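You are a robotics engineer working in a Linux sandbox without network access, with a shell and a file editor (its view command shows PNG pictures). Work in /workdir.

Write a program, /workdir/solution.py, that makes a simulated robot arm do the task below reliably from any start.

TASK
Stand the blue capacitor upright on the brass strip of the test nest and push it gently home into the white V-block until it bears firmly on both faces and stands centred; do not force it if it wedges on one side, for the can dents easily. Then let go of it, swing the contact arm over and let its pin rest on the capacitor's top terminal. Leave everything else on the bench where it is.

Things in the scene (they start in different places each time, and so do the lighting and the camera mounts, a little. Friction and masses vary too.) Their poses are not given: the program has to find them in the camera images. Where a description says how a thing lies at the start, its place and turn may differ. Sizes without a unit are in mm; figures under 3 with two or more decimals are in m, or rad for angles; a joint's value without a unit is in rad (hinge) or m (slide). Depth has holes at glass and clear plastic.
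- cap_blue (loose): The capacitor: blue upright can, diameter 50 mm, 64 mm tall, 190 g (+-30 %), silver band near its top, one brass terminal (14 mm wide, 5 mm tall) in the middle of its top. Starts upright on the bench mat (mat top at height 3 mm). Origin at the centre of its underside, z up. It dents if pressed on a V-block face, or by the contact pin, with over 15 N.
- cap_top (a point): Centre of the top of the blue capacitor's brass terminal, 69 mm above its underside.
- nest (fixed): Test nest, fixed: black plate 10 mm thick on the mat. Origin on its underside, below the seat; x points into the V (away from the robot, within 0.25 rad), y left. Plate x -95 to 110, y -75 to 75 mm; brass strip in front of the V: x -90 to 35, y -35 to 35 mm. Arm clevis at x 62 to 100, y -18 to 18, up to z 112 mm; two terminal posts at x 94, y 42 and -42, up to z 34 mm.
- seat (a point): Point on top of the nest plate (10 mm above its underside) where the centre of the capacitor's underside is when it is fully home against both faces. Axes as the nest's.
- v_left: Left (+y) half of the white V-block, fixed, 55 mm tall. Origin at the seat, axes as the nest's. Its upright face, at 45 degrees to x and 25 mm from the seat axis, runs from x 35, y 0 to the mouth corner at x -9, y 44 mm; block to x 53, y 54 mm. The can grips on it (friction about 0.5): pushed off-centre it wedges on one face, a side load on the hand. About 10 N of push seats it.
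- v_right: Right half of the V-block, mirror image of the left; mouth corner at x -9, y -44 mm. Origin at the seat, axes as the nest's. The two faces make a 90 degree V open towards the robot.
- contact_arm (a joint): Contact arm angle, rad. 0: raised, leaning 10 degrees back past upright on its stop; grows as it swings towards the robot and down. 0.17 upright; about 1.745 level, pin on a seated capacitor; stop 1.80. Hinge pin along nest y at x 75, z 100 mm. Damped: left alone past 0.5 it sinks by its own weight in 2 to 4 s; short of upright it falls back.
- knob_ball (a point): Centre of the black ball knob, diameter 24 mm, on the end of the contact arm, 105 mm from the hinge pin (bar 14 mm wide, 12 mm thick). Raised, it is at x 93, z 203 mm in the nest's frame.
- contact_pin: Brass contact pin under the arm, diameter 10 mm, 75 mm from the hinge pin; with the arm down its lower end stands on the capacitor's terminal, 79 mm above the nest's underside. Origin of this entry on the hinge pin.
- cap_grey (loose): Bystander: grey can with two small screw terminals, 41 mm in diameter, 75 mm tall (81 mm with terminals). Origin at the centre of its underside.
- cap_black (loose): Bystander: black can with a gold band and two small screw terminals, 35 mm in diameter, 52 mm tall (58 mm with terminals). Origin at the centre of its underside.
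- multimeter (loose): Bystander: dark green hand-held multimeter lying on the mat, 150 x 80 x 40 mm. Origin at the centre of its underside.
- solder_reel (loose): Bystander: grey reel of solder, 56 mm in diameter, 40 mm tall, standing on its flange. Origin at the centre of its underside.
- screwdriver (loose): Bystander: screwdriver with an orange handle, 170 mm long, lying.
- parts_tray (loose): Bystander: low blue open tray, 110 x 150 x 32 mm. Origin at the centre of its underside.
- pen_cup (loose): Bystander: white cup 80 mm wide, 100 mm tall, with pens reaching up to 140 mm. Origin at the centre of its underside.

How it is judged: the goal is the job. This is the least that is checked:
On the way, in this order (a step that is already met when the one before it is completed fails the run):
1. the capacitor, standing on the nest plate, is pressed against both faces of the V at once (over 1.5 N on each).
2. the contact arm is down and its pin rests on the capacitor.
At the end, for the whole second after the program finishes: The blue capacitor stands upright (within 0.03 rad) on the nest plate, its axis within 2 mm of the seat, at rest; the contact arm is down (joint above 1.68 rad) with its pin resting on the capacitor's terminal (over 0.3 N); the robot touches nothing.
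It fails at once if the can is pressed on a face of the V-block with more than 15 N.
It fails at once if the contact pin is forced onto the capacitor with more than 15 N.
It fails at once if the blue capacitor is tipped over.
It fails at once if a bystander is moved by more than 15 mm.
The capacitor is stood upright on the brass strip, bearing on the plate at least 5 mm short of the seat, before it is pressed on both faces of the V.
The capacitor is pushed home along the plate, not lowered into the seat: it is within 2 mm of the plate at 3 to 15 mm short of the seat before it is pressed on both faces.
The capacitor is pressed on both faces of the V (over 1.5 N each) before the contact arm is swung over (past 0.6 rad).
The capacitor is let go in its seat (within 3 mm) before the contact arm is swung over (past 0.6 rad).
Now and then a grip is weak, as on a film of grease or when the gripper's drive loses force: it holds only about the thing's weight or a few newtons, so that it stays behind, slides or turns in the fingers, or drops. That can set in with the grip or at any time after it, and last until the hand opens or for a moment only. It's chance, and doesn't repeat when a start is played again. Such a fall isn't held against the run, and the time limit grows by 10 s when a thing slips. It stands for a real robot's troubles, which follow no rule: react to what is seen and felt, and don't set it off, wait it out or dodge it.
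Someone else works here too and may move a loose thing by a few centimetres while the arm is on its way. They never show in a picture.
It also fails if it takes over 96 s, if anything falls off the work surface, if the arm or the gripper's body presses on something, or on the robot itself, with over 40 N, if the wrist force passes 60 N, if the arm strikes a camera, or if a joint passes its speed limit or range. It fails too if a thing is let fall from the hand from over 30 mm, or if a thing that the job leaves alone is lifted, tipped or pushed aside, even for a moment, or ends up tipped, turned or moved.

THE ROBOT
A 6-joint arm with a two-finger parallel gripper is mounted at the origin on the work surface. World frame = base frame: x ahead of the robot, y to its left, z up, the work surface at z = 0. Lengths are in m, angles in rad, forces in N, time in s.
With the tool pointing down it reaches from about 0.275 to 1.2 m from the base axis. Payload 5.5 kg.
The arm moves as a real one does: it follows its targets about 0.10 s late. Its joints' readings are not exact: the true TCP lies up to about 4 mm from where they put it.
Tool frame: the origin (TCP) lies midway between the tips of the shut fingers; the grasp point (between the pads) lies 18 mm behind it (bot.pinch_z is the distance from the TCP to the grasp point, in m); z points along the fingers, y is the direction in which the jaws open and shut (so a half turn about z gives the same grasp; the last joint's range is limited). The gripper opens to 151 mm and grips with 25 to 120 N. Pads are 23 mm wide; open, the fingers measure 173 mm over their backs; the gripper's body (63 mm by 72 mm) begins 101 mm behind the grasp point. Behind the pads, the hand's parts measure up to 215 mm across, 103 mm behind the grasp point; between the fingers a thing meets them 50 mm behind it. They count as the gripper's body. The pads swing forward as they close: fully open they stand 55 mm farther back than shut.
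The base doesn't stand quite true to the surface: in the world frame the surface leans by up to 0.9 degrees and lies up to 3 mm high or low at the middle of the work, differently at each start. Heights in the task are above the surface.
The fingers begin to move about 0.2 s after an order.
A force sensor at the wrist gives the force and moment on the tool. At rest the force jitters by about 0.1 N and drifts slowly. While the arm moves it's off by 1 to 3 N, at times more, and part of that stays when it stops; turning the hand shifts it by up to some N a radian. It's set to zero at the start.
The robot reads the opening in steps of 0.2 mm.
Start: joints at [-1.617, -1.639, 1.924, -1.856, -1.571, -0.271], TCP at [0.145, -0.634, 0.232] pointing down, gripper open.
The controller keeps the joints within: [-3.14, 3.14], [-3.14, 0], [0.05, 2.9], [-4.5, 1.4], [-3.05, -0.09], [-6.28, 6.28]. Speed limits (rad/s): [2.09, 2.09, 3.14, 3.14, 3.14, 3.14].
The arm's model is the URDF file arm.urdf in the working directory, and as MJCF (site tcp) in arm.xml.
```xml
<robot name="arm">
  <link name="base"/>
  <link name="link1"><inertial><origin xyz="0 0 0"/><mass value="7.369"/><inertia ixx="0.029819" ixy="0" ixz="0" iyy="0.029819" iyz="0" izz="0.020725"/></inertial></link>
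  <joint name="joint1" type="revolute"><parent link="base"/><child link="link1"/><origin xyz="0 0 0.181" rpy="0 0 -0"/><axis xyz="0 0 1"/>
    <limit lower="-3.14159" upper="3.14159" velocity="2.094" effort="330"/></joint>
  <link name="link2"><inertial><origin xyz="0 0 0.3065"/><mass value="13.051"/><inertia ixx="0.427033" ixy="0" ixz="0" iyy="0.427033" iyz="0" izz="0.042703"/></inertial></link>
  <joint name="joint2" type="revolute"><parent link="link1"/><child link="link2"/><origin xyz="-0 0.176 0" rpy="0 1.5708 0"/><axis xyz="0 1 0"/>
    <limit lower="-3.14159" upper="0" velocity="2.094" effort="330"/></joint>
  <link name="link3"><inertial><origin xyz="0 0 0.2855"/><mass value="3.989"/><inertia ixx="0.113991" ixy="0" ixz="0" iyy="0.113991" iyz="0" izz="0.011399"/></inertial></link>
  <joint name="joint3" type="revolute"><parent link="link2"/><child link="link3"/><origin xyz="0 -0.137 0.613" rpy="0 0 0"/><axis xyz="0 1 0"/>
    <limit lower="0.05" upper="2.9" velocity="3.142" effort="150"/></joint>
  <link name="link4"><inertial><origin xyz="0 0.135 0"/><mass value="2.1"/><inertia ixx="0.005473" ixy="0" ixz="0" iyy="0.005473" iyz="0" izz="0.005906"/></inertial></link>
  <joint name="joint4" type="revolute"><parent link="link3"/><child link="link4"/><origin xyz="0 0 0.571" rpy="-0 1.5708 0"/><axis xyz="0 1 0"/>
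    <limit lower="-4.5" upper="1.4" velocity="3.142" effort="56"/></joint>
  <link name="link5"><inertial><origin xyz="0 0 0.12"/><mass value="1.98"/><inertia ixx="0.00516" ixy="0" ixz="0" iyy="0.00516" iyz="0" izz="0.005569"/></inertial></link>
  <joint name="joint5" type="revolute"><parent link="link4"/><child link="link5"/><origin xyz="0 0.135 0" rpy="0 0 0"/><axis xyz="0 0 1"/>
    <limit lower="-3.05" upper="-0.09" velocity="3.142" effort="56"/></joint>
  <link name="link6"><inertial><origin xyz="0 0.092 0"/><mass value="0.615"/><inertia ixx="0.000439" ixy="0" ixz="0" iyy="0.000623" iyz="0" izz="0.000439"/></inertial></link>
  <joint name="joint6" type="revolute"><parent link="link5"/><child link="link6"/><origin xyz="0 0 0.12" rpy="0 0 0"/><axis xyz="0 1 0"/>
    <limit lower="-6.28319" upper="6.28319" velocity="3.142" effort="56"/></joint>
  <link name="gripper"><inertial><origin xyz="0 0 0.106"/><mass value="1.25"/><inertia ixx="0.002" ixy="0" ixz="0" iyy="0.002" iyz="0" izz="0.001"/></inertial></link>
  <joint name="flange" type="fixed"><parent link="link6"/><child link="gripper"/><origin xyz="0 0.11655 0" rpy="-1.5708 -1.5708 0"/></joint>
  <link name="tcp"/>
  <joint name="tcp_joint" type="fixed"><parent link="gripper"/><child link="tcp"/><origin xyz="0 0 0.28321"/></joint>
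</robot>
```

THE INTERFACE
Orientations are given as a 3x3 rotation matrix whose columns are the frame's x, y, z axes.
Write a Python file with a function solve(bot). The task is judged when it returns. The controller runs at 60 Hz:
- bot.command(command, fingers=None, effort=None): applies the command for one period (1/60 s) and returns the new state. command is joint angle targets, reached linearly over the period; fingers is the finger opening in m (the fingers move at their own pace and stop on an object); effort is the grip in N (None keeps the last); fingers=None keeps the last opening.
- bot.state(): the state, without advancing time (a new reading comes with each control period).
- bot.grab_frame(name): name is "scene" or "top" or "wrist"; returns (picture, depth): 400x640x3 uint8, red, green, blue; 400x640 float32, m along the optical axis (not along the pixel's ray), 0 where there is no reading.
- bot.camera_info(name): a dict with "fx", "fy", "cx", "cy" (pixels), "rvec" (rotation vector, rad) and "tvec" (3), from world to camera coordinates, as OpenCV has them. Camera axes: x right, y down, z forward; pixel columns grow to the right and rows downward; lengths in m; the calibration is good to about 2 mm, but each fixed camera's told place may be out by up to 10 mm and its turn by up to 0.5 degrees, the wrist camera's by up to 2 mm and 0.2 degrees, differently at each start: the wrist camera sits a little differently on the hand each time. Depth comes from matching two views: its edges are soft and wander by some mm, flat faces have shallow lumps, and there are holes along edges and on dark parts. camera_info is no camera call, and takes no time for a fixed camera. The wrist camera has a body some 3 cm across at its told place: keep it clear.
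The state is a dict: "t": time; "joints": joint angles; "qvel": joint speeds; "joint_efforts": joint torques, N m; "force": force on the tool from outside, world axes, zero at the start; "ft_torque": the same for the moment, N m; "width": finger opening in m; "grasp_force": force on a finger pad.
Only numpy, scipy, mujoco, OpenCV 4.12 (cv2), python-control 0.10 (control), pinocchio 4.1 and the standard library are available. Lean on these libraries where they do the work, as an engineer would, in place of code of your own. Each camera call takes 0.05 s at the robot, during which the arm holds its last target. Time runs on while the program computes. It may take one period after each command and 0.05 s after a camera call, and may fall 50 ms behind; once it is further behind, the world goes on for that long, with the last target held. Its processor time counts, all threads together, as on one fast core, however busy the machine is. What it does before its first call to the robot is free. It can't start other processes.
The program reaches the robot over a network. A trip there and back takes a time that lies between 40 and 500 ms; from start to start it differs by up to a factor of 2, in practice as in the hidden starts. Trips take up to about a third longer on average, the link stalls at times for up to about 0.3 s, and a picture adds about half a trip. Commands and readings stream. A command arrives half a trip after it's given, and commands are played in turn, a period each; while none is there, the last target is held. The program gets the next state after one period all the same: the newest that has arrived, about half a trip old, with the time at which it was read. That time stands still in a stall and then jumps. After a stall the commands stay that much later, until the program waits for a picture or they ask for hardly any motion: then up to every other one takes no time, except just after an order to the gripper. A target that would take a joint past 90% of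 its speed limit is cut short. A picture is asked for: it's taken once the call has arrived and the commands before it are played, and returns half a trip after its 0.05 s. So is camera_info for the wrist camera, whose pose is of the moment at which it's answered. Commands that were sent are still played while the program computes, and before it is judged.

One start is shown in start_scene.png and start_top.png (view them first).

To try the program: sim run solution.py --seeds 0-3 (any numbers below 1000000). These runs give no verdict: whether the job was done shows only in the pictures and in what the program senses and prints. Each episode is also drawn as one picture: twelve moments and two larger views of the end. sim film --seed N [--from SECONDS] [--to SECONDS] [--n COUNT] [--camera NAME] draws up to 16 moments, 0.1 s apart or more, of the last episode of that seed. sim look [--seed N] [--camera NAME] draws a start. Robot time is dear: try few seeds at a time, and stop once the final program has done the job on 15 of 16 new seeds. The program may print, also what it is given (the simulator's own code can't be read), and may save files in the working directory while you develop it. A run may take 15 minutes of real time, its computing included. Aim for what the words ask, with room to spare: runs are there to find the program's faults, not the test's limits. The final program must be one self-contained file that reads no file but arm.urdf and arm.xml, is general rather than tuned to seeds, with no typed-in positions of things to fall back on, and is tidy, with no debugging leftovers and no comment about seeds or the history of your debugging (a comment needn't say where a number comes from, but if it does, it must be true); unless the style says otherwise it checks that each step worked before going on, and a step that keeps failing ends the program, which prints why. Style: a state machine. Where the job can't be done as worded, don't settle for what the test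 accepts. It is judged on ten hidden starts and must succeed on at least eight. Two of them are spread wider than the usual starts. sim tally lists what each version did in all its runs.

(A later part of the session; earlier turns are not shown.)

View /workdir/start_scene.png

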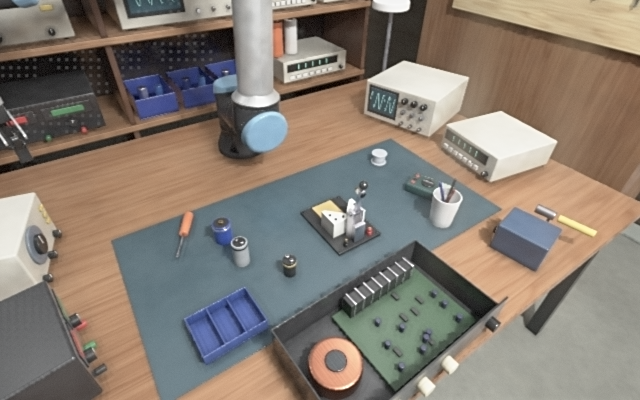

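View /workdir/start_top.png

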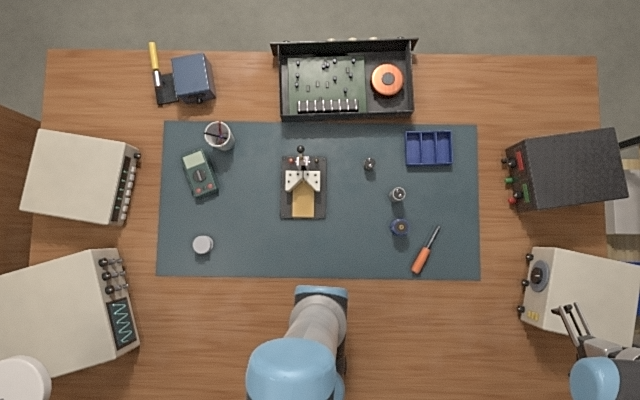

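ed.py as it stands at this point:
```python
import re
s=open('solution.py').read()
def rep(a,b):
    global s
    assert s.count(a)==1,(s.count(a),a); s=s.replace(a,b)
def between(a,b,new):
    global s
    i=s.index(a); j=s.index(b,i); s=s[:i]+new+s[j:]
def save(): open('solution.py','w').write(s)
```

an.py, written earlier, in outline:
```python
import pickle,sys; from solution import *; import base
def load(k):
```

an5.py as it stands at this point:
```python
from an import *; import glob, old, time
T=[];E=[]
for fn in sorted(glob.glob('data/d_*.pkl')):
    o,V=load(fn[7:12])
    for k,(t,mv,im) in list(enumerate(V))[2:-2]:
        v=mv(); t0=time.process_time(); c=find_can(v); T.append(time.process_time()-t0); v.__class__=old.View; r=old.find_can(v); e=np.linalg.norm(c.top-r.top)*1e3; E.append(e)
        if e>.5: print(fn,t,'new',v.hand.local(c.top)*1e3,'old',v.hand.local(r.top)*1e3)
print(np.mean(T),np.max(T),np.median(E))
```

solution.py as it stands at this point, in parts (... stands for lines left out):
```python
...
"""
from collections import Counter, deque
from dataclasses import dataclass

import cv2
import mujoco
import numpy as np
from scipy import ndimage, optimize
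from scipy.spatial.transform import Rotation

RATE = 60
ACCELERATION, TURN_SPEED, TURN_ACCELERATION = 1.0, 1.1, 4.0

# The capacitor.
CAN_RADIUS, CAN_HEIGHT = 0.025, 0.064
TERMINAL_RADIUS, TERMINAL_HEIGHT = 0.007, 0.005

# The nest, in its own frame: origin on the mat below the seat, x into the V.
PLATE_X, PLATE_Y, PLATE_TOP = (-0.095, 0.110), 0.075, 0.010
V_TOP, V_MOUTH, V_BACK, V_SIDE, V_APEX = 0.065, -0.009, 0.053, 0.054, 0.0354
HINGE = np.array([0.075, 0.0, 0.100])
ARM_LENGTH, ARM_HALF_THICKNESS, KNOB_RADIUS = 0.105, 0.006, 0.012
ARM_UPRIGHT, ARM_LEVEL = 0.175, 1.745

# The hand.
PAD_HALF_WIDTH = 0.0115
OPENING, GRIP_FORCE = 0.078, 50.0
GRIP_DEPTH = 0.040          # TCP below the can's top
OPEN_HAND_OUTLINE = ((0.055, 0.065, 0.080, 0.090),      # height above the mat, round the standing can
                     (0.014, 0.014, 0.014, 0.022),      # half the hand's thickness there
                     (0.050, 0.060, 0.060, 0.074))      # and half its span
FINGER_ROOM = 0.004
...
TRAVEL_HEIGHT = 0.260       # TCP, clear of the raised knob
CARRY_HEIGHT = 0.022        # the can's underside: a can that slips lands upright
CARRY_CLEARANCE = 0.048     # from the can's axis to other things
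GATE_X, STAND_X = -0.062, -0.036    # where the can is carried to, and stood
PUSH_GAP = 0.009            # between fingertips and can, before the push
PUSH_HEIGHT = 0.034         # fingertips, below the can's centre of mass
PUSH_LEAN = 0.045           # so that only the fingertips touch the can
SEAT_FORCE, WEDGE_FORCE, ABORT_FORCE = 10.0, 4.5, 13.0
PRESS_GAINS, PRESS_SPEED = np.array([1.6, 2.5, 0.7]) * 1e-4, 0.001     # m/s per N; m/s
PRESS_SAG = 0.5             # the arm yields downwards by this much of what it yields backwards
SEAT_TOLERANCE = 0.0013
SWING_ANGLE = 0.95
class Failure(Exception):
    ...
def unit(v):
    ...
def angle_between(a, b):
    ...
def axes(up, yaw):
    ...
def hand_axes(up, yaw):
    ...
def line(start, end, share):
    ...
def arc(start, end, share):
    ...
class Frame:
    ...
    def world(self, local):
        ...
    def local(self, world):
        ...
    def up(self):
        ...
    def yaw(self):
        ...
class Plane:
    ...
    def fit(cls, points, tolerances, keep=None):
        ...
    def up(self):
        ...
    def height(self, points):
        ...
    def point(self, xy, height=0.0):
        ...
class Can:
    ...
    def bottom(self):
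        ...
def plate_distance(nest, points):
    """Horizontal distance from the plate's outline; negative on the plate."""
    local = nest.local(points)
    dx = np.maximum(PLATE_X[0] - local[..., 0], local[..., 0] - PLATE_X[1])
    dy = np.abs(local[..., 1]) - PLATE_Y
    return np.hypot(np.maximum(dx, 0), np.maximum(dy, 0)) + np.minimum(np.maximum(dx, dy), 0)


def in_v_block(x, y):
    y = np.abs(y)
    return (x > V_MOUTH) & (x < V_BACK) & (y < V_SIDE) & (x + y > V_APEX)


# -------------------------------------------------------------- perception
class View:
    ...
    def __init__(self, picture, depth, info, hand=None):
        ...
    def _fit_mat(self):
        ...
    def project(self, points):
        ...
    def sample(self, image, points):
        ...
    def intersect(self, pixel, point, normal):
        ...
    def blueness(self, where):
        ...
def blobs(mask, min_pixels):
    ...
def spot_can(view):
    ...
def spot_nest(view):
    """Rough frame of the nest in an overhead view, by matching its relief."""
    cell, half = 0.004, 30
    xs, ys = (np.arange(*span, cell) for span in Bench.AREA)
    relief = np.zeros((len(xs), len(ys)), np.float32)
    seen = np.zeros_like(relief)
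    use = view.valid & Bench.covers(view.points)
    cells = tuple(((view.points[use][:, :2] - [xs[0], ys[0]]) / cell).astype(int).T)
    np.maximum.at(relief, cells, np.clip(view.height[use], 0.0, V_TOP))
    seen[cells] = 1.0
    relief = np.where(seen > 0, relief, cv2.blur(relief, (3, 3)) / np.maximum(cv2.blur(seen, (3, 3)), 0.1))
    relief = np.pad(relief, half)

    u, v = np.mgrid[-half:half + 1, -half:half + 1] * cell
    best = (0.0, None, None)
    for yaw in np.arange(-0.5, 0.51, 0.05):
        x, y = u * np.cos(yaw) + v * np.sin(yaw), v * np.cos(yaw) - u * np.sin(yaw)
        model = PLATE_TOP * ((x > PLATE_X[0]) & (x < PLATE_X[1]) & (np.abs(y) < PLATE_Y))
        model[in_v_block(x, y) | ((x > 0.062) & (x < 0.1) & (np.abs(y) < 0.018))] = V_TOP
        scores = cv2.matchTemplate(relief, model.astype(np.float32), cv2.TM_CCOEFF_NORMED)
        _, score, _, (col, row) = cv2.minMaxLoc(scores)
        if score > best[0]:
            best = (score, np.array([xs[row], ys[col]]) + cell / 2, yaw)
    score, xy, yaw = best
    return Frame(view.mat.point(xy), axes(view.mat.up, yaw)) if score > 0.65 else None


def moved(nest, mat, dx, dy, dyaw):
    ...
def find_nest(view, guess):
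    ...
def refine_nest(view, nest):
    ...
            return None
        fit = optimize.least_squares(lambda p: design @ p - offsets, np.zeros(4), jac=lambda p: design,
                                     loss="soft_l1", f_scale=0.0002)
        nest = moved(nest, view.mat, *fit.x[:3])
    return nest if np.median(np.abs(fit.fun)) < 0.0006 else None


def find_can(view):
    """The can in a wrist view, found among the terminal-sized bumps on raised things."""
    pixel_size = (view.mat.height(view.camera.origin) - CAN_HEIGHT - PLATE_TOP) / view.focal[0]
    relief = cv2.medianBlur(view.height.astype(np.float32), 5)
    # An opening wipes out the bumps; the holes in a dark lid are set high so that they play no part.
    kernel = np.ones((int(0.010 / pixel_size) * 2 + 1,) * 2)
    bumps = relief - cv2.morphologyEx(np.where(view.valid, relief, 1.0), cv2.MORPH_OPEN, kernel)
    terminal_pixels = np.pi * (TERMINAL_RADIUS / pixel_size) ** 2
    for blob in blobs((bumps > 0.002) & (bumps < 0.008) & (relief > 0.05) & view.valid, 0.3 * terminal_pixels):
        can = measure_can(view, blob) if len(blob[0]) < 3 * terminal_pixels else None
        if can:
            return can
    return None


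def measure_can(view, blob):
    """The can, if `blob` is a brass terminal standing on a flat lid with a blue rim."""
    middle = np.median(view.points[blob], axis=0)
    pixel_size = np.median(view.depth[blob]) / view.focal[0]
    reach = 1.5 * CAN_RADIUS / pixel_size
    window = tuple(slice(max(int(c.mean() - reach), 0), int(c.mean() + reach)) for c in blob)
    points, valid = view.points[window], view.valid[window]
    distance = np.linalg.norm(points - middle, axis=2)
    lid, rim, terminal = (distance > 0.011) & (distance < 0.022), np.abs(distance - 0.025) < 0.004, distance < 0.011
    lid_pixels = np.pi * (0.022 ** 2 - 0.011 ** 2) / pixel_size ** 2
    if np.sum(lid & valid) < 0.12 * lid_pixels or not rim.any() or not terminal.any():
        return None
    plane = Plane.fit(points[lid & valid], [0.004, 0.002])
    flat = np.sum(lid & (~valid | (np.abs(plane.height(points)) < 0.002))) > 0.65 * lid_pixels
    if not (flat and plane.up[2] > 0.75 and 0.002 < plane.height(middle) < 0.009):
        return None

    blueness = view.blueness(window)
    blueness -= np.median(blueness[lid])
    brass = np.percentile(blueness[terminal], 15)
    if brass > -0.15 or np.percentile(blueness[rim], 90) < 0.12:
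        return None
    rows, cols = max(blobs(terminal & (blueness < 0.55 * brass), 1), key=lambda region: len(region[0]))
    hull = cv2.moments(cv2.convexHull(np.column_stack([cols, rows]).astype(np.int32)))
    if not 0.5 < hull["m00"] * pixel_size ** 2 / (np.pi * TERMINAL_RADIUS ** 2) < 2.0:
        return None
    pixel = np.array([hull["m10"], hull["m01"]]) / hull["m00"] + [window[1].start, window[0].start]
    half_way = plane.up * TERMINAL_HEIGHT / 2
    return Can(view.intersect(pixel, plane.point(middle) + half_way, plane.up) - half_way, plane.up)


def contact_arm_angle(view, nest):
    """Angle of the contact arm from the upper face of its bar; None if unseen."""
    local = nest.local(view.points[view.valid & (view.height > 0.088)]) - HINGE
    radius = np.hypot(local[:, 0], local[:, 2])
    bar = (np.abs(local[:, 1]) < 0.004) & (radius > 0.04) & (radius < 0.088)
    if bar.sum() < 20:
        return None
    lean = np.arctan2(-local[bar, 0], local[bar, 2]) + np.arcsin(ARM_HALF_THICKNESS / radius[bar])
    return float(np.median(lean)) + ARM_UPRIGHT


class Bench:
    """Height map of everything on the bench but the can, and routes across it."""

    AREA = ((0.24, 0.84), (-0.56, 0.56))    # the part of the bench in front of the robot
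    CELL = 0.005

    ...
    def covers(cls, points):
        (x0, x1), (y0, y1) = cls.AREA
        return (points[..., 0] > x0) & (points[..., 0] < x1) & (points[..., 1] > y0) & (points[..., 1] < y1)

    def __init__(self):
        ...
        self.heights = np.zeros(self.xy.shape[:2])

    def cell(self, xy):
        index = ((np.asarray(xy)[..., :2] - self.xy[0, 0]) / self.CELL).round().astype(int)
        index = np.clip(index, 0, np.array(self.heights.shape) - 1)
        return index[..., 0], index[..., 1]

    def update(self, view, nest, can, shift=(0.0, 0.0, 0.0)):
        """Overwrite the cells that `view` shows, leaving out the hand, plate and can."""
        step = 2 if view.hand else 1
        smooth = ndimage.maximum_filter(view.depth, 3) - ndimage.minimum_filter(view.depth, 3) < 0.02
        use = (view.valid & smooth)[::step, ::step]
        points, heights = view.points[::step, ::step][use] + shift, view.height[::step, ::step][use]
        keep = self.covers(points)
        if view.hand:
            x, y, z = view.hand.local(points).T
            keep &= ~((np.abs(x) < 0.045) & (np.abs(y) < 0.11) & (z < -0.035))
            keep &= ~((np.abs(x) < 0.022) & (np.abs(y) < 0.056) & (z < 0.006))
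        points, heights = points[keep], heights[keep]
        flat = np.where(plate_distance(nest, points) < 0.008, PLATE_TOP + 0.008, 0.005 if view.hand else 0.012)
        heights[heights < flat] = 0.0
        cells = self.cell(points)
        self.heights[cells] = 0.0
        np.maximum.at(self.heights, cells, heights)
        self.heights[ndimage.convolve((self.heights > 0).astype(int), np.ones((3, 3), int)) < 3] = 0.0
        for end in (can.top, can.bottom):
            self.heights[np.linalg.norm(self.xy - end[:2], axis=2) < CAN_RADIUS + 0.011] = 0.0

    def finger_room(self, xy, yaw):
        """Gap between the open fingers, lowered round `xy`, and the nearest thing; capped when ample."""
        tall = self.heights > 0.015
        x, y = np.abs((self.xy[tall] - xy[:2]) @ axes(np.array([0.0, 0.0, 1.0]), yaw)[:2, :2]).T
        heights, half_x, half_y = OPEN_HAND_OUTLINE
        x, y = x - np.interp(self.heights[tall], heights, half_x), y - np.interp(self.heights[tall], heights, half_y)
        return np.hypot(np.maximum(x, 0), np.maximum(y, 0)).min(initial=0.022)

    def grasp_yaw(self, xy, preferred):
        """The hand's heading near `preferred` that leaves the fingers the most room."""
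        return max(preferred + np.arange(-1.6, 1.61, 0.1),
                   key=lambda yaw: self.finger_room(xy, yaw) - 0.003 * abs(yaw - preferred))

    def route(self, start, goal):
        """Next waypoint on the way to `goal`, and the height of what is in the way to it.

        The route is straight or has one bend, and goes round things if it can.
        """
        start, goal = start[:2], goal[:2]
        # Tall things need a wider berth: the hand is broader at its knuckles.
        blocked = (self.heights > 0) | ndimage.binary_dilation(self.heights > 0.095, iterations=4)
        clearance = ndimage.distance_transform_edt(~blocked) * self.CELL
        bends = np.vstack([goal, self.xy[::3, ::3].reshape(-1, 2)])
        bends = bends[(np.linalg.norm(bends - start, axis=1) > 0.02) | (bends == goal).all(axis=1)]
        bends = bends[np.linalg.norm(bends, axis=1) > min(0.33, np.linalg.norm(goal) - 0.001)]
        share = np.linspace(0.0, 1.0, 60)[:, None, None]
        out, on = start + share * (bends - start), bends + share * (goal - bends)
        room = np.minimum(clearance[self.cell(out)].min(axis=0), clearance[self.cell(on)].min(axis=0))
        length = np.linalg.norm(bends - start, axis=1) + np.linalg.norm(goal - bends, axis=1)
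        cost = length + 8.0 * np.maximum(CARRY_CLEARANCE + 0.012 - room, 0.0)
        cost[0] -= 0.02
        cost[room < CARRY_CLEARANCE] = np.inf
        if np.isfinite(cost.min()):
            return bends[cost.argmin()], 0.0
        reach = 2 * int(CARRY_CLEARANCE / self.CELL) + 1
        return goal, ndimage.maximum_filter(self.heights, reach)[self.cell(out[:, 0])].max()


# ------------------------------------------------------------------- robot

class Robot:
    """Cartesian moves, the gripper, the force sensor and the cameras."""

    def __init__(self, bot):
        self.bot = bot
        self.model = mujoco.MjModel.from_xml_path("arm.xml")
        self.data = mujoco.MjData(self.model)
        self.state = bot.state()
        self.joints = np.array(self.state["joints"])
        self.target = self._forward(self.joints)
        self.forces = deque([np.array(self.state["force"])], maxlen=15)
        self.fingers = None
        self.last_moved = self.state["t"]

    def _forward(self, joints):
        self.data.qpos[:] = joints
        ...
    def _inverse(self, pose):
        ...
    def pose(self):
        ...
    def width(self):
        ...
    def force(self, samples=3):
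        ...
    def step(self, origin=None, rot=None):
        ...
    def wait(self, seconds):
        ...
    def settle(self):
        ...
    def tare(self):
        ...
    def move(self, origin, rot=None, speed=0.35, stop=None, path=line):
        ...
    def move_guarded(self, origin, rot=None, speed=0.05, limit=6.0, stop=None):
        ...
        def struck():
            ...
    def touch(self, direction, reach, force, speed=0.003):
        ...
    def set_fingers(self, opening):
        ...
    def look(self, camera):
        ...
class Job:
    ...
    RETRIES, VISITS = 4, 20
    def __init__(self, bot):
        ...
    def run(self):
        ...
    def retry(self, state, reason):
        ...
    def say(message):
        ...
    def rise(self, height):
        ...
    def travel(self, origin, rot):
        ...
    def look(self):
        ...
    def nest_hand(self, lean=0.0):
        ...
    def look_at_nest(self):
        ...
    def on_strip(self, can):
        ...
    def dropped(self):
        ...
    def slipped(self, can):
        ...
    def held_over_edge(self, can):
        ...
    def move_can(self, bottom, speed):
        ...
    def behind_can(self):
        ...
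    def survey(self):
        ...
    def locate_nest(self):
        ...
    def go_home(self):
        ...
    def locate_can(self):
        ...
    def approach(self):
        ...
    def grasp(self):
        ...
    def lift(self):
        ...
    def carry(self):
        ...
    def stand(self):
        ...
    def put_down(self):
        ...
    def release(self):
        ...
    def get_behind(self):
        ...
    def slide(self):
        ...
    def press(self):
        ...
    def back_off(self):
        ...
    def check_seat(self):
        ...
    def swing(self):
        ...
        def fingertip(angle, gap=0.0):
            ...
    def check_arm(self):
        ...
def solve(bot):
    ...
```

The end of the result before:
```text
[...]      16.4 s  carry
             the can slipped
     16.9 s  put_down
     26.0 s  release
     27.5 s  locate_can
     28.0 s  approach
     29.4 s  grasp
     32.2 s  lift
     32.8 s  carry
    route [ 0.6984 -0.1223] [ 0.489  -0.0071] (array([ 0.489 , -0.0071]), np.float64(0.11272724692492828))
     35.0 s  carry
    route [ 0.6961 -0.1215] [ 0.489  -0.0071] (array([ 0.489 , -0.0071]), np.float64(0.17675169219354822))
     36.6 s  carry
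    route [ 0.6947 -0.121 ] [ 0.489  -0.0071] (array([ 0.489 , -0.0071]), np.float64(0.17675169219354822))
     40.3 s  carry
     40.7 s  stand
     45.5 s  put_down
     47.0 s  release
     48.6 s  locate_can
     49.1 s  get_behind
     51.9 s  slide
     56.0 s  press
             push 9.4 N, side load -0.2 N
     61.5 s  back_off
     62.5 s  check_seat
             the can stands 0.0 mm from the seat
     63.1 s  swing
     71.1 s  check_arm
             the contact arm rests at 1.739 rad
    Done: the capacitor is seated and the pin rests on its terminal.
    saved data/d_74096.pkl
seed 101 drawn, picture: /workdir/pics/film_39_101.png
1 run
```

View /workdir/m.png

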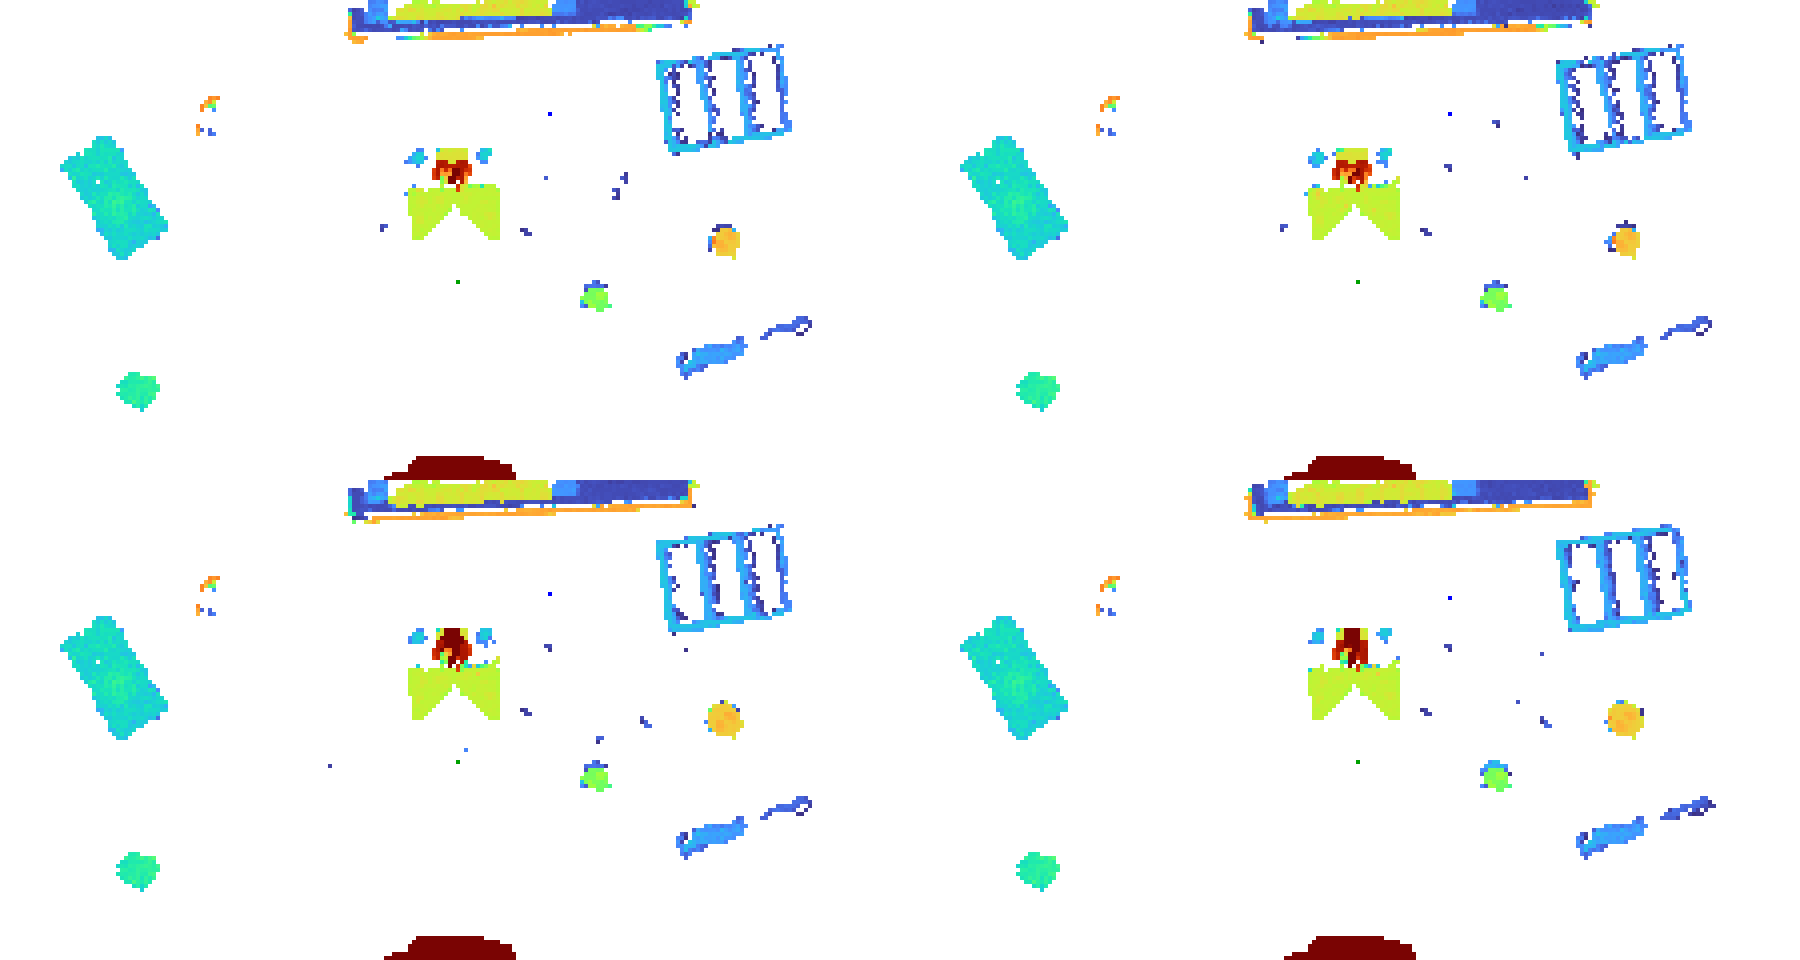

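```bash
cd /workdir; python - <<'E'
from ed import *
rep("from scipy import ndimage, optimize\n","from scipy import ndimage, optimize\nfrom scipy.sparse import csgraph\n")
between('def find_can(view)','def measure_can','''def find_can(view):
    """The can in a wrist view, on the bench or in the hand, among the terminal-sized bumps."""
    relief = cv2.medianBlur(view.height.astype(np.float32), 5)
    to_bench = view.mat.height(view.camera.origin) - CAN_HEIGHT - PLATE_TOP
    to_hand = view.camera.local(view.hand.world([0.0, 0.0, -GRIP_DEPTH]))[2]
    for pixel_size in np.array([to_bench, to_hand]) / view.focal[0]:
        # An opening wipes out the bumps; the holes in a dark lid are set high so that they play no part.
        kernel = np.ones((int(0.010 / pixel_size) * 2 + 1,) * 2)
        bumps = relief - cv2.morphologyEx(np.where(view.valid, relief, 1.0), cv2.MORPH_OPEN, kernel)
        terminal_pixels = np.pi * (TERMINAL_RADIUS / pixel_size) ** 2
        for blob in blobs((bumps > 0.002) & (bumps < 0.008) & (relief > 0.05) & view.valid, 0.3 * terminal_pixels):
            can = measure_can(view, blob) if len(blob[0]) < 3 * terminal_pixels else None
            if can:
                return can
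    return None


''')
rep('''def in_v_block''','''def in_clevis(x, y):
    return (x > CLEVIS_X[0]) & (x < CLEVIS_X[1]) & (np.abs(y) < CLEVIS_Y)


def in_v_block''')
rep("((x > 0.062) & (x < 0.1) & (np.abs(y) < 0.018))","in_clevis(x, y)")
rep("HINGE = np","CLEVIS_X, CLEVIS_Y, KNOB_TOP = (0.062, 0.105), 0.018, 0.215     # with the arm raised in it\nHINGE = np")
rep('''        return (points[..., 0] > x0) & (points[..., 0] < x1) & (points[..., 1] > y0) & (points[..., 1] < y1)
''','''        x, y = points[..., 0], points[..., 1]
        return (x > x0) & (x < x1) & (y > y0) & (y < y1) & (np.hypot(x, y) > cls.ROBOT_RADIUS)
''')
rep("    CELL = 0.005\n","    ROBOT_RADIUS = 0.295                    # within this lie the robot's own base and shoulder\n    CELL = 0.005\n")
between('    def update(self','    def finger_room','''    def update(self, view, nest, can, shift=(0.0, 0.0, 0.0)):
        """Overwrite the cells that `view` shows, leaving out the hand, plate and can."""
        points = view.points + shift
        heights = cv2.medianBlur(view.height.astype(np.float32), 5 if view.hand else 3)
        use = self.covers(points) & (np.abs(heights - view.height) < 0.015)
        if view.hand:
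            x, y, z = np.moveaxis(view.hand.local(points), -1, 0)
            hand = (np.abs(x) < 0.045) & (np.abs(y) < 0.11) & (z < -0.035)
            hand |= (np.abs(x) < 0.022) & (np.abs(y) < 0.056) & (z < 0.006)
            use &= view.valid & ~ndimage.maximum_filter(hand, 11)
        points, heights = points[use], heights[use]
        flat = np.where(plate_distance(nest, points) < 0.008, PLATE_TOP + 0.010, 0.005 if view.hand else 0.012)
        heights[heights < flat] = 0.0
        cells = self.cell(points)
        self.heights[cells] = 0.0
        np.maximum.at(self.heights, cells, heights)

        for end in (can.top, can.bottom):
            self.heights[np.linalg.norm(self.xy - end[:2], axis=2) < CAN_RADIUS + 0.011] = 0.0
        for speck in blobs(self.heights > 0, 1):
            if len(speck[0]) < (3 if self.heights[speck].max() > 0.025 else 6):
                self.heights[speck] = 0.0
        x, y = np.moveaxis((self.xy - nest.origin[:2]) @ nest.rot[:2, :2], -1, 0)
        self.heights[in_v_block(x, y)] = V_TOP
        self.heights[in_clevis(x, y)] = KNOB_TOP

''')
between('    def route(self','\n\n# ------------------------------------------------------------------- robot','''    def route(self, start, goal):
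        """Next waypoint on the way to `goal`, and the height of what is in the way to it.

        The route goes round everything if it can, and otherwise over the lowest things.
        """
        for level in (0.0, 0.04, 0.095):
            waypoint = self._first_bend(start[:2], goal[:2], level)
            if waypoint is not None:
                break
        else:
            waypoint = goal[:2]
        if level == 0.0:
            return waypoint, 0.0
        nearby = ndimage.maximum_filter(self.heights, 2 * int(CARRY_CLEARANCE / self.CELL) + 1)
        return waypoint, nearby[self.cell(np.linspace(start[:2], waypoint, 100))].max()

    def _first_bend(self, start, goal, level):
        """End of the first straight of the best route round all that is higher than `level`, or None."""
        # Tall things need a wider berth: the hand is broader at its knuckles.
        blocked = (self.heights > level) | ndimage.binary_dilation(self.heights > 0.095, iterations=4)
        clearance = ndimage.distance_transform_edt(~blocked) * self.CELL
        clearance[~self.covers(self.xy)] = 0.0
        ample = CARRY_CLEARANCE + 0.012

        bends, room = self.xy[::3, ::3], clearance[::3, ::3]
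        out, on = np.linalg.norm(bends - start, axis=2), np.linalg.norm(bends - goal, axis=2)
        useful = (room > CARRY_CLEARANCE) & (room < ample + 0.025) & (out > 0.02)
        nodes = np.vstack([start, goal, bends[useful & (out + on < np.linalg.norm(goal - start) + 0.3)]])
        a, b = np.triu_indices(len(nodes), 1)
        room = np.full(len(a), ample)
        for share in np.random.default_rng(0).permutation(np.linspace(0.0, 1.0, 60)):
            room = np.minimum(room, clearance[self.cell(line(nodes[a], nodes[b], share))])
            a, b, room = (column[room >= CARRY_CLEARANCE] for column in (a, b, room))
        costs = np.zeros((len(nodes), len(nodes)))
        costs[a, b] = np.linalg.norm(nodes[a] - nodes[b], axis=1) + 8.0 * (ample - room) + 0.08
        _, towards_goal = csgraph.dijkstra(costs, directed=False, indices=1, return_predecessors=True)
        return nodes[towards_goal[0]] if towards_goal[0] >= 0 else None
''')
save()
E
cat > an9.py <<'E'
from an import *; import glob,time
T=[]
for fn in sorted(glob.glob('data/d_*.pkl')):
    o,V=load(fn[7:12]); top=V[0][1](); rn=spot_nest(top); n=nest_of(V); sh=n.origin-rn.origin; can=Can(spot_can(top)+sh,n.up); b=Bench()
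    b.update(top,n,can,sh); b.update(V[1][1](),n,can); miss=0; tu=0
    for t,mv,im in V[2:]:
        v=mv(); c=find_can(v); t0=time.time(); b.update(v,n,c); tu=max(tu,time.time()-t0)
        if v.hand.local(c.top)[2]<-.03 and v.mat.height(c.top)>.08: break
    miss=sum(find_can(mv()) is None for t,mv,im in V[2:-2])
    p=c.top[:2]; g=n.world([GATE_X,0,0]); path=[p]; hs=[]; t0=time.time()
    while np.linalg.norm(p-g[:2])>1e-3 and len(path)<8: p,h=b.route(p,g); path.append(p); hs.append(float(h))
    print(fn,hs,'miss',miss,'t %.2f %.2f'%((time.time()-t0)/len(hs),tu))
    h=b.heights; im=cv2.applyColorMap(np.clip(h/.12*255,0,255).astype(np.uint8),cv2.COLORMAP_TURBO); im[h==0]=255
    cv2.polylines(im,[np.array([b.cell(p)[::-1] for p in path],np.int32)],False,(255,0,255)); T.append(cv2.copyMakeBorder(cv2.resize(im[::-1,::-1],None,fx=2.7,fy=2.7,interpolation=0),1,1,1,1,0))
T+=[T[0]*0]*(-len(T)%3); cv2.imwrite('m.png',np.vstack([np.hstack(T[i:i+3]) for i in range(0,len(T),3)]))
E
OMP_NUM_THREADS=1 OPENBLAS_NUM_THREADS=1 python an9.py
```

View /workdir/m.png

```text
data/d_03106.pkl [0.08090852200984955, 0.05287710949778557, 0.0] miss 0 t 0.18 0.13
data/d_15089.pkl [0.034435126930475235, 0.0, 0.0, 0.0] miss 0 t 0.16 0.15
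data/d_15714.pkl [0.057613227516412735, 0.0, 0.0] miss 0 t 0.15 0.08
data/d_17909.pkl [0.037992212921381, 0.0] miss 0 t 0.09 0.09
data/d_18866.pkl [0.065] miss 0 t 0.19 0.10
data/d_30685.pkl [0.04965946450829506, 0.06270023435354233] miss 0 t 0.12 0.14
data/d_31083.pkl [0.07566855102777481, 0.0] miss 0 t 0.15 0.11
data/d_44730.pkl [0.0651106983423233, 0.05017376318573952] miss 0 t 0.09 0.12
data/d_61065.pkl [0.06533040851354599] miss 0 t 0.28 0.08
data/d_74096.pkl [0.0538845993578434, 0.0858166515827179] miss 0 t 0.10 0.08
data/d_92782.pkl [0.03818804770708084] miss 0 t 0.06 0.12
data/d_92817.pkl [0.06533777713775635] miss 0 t 0.14 0.12
```

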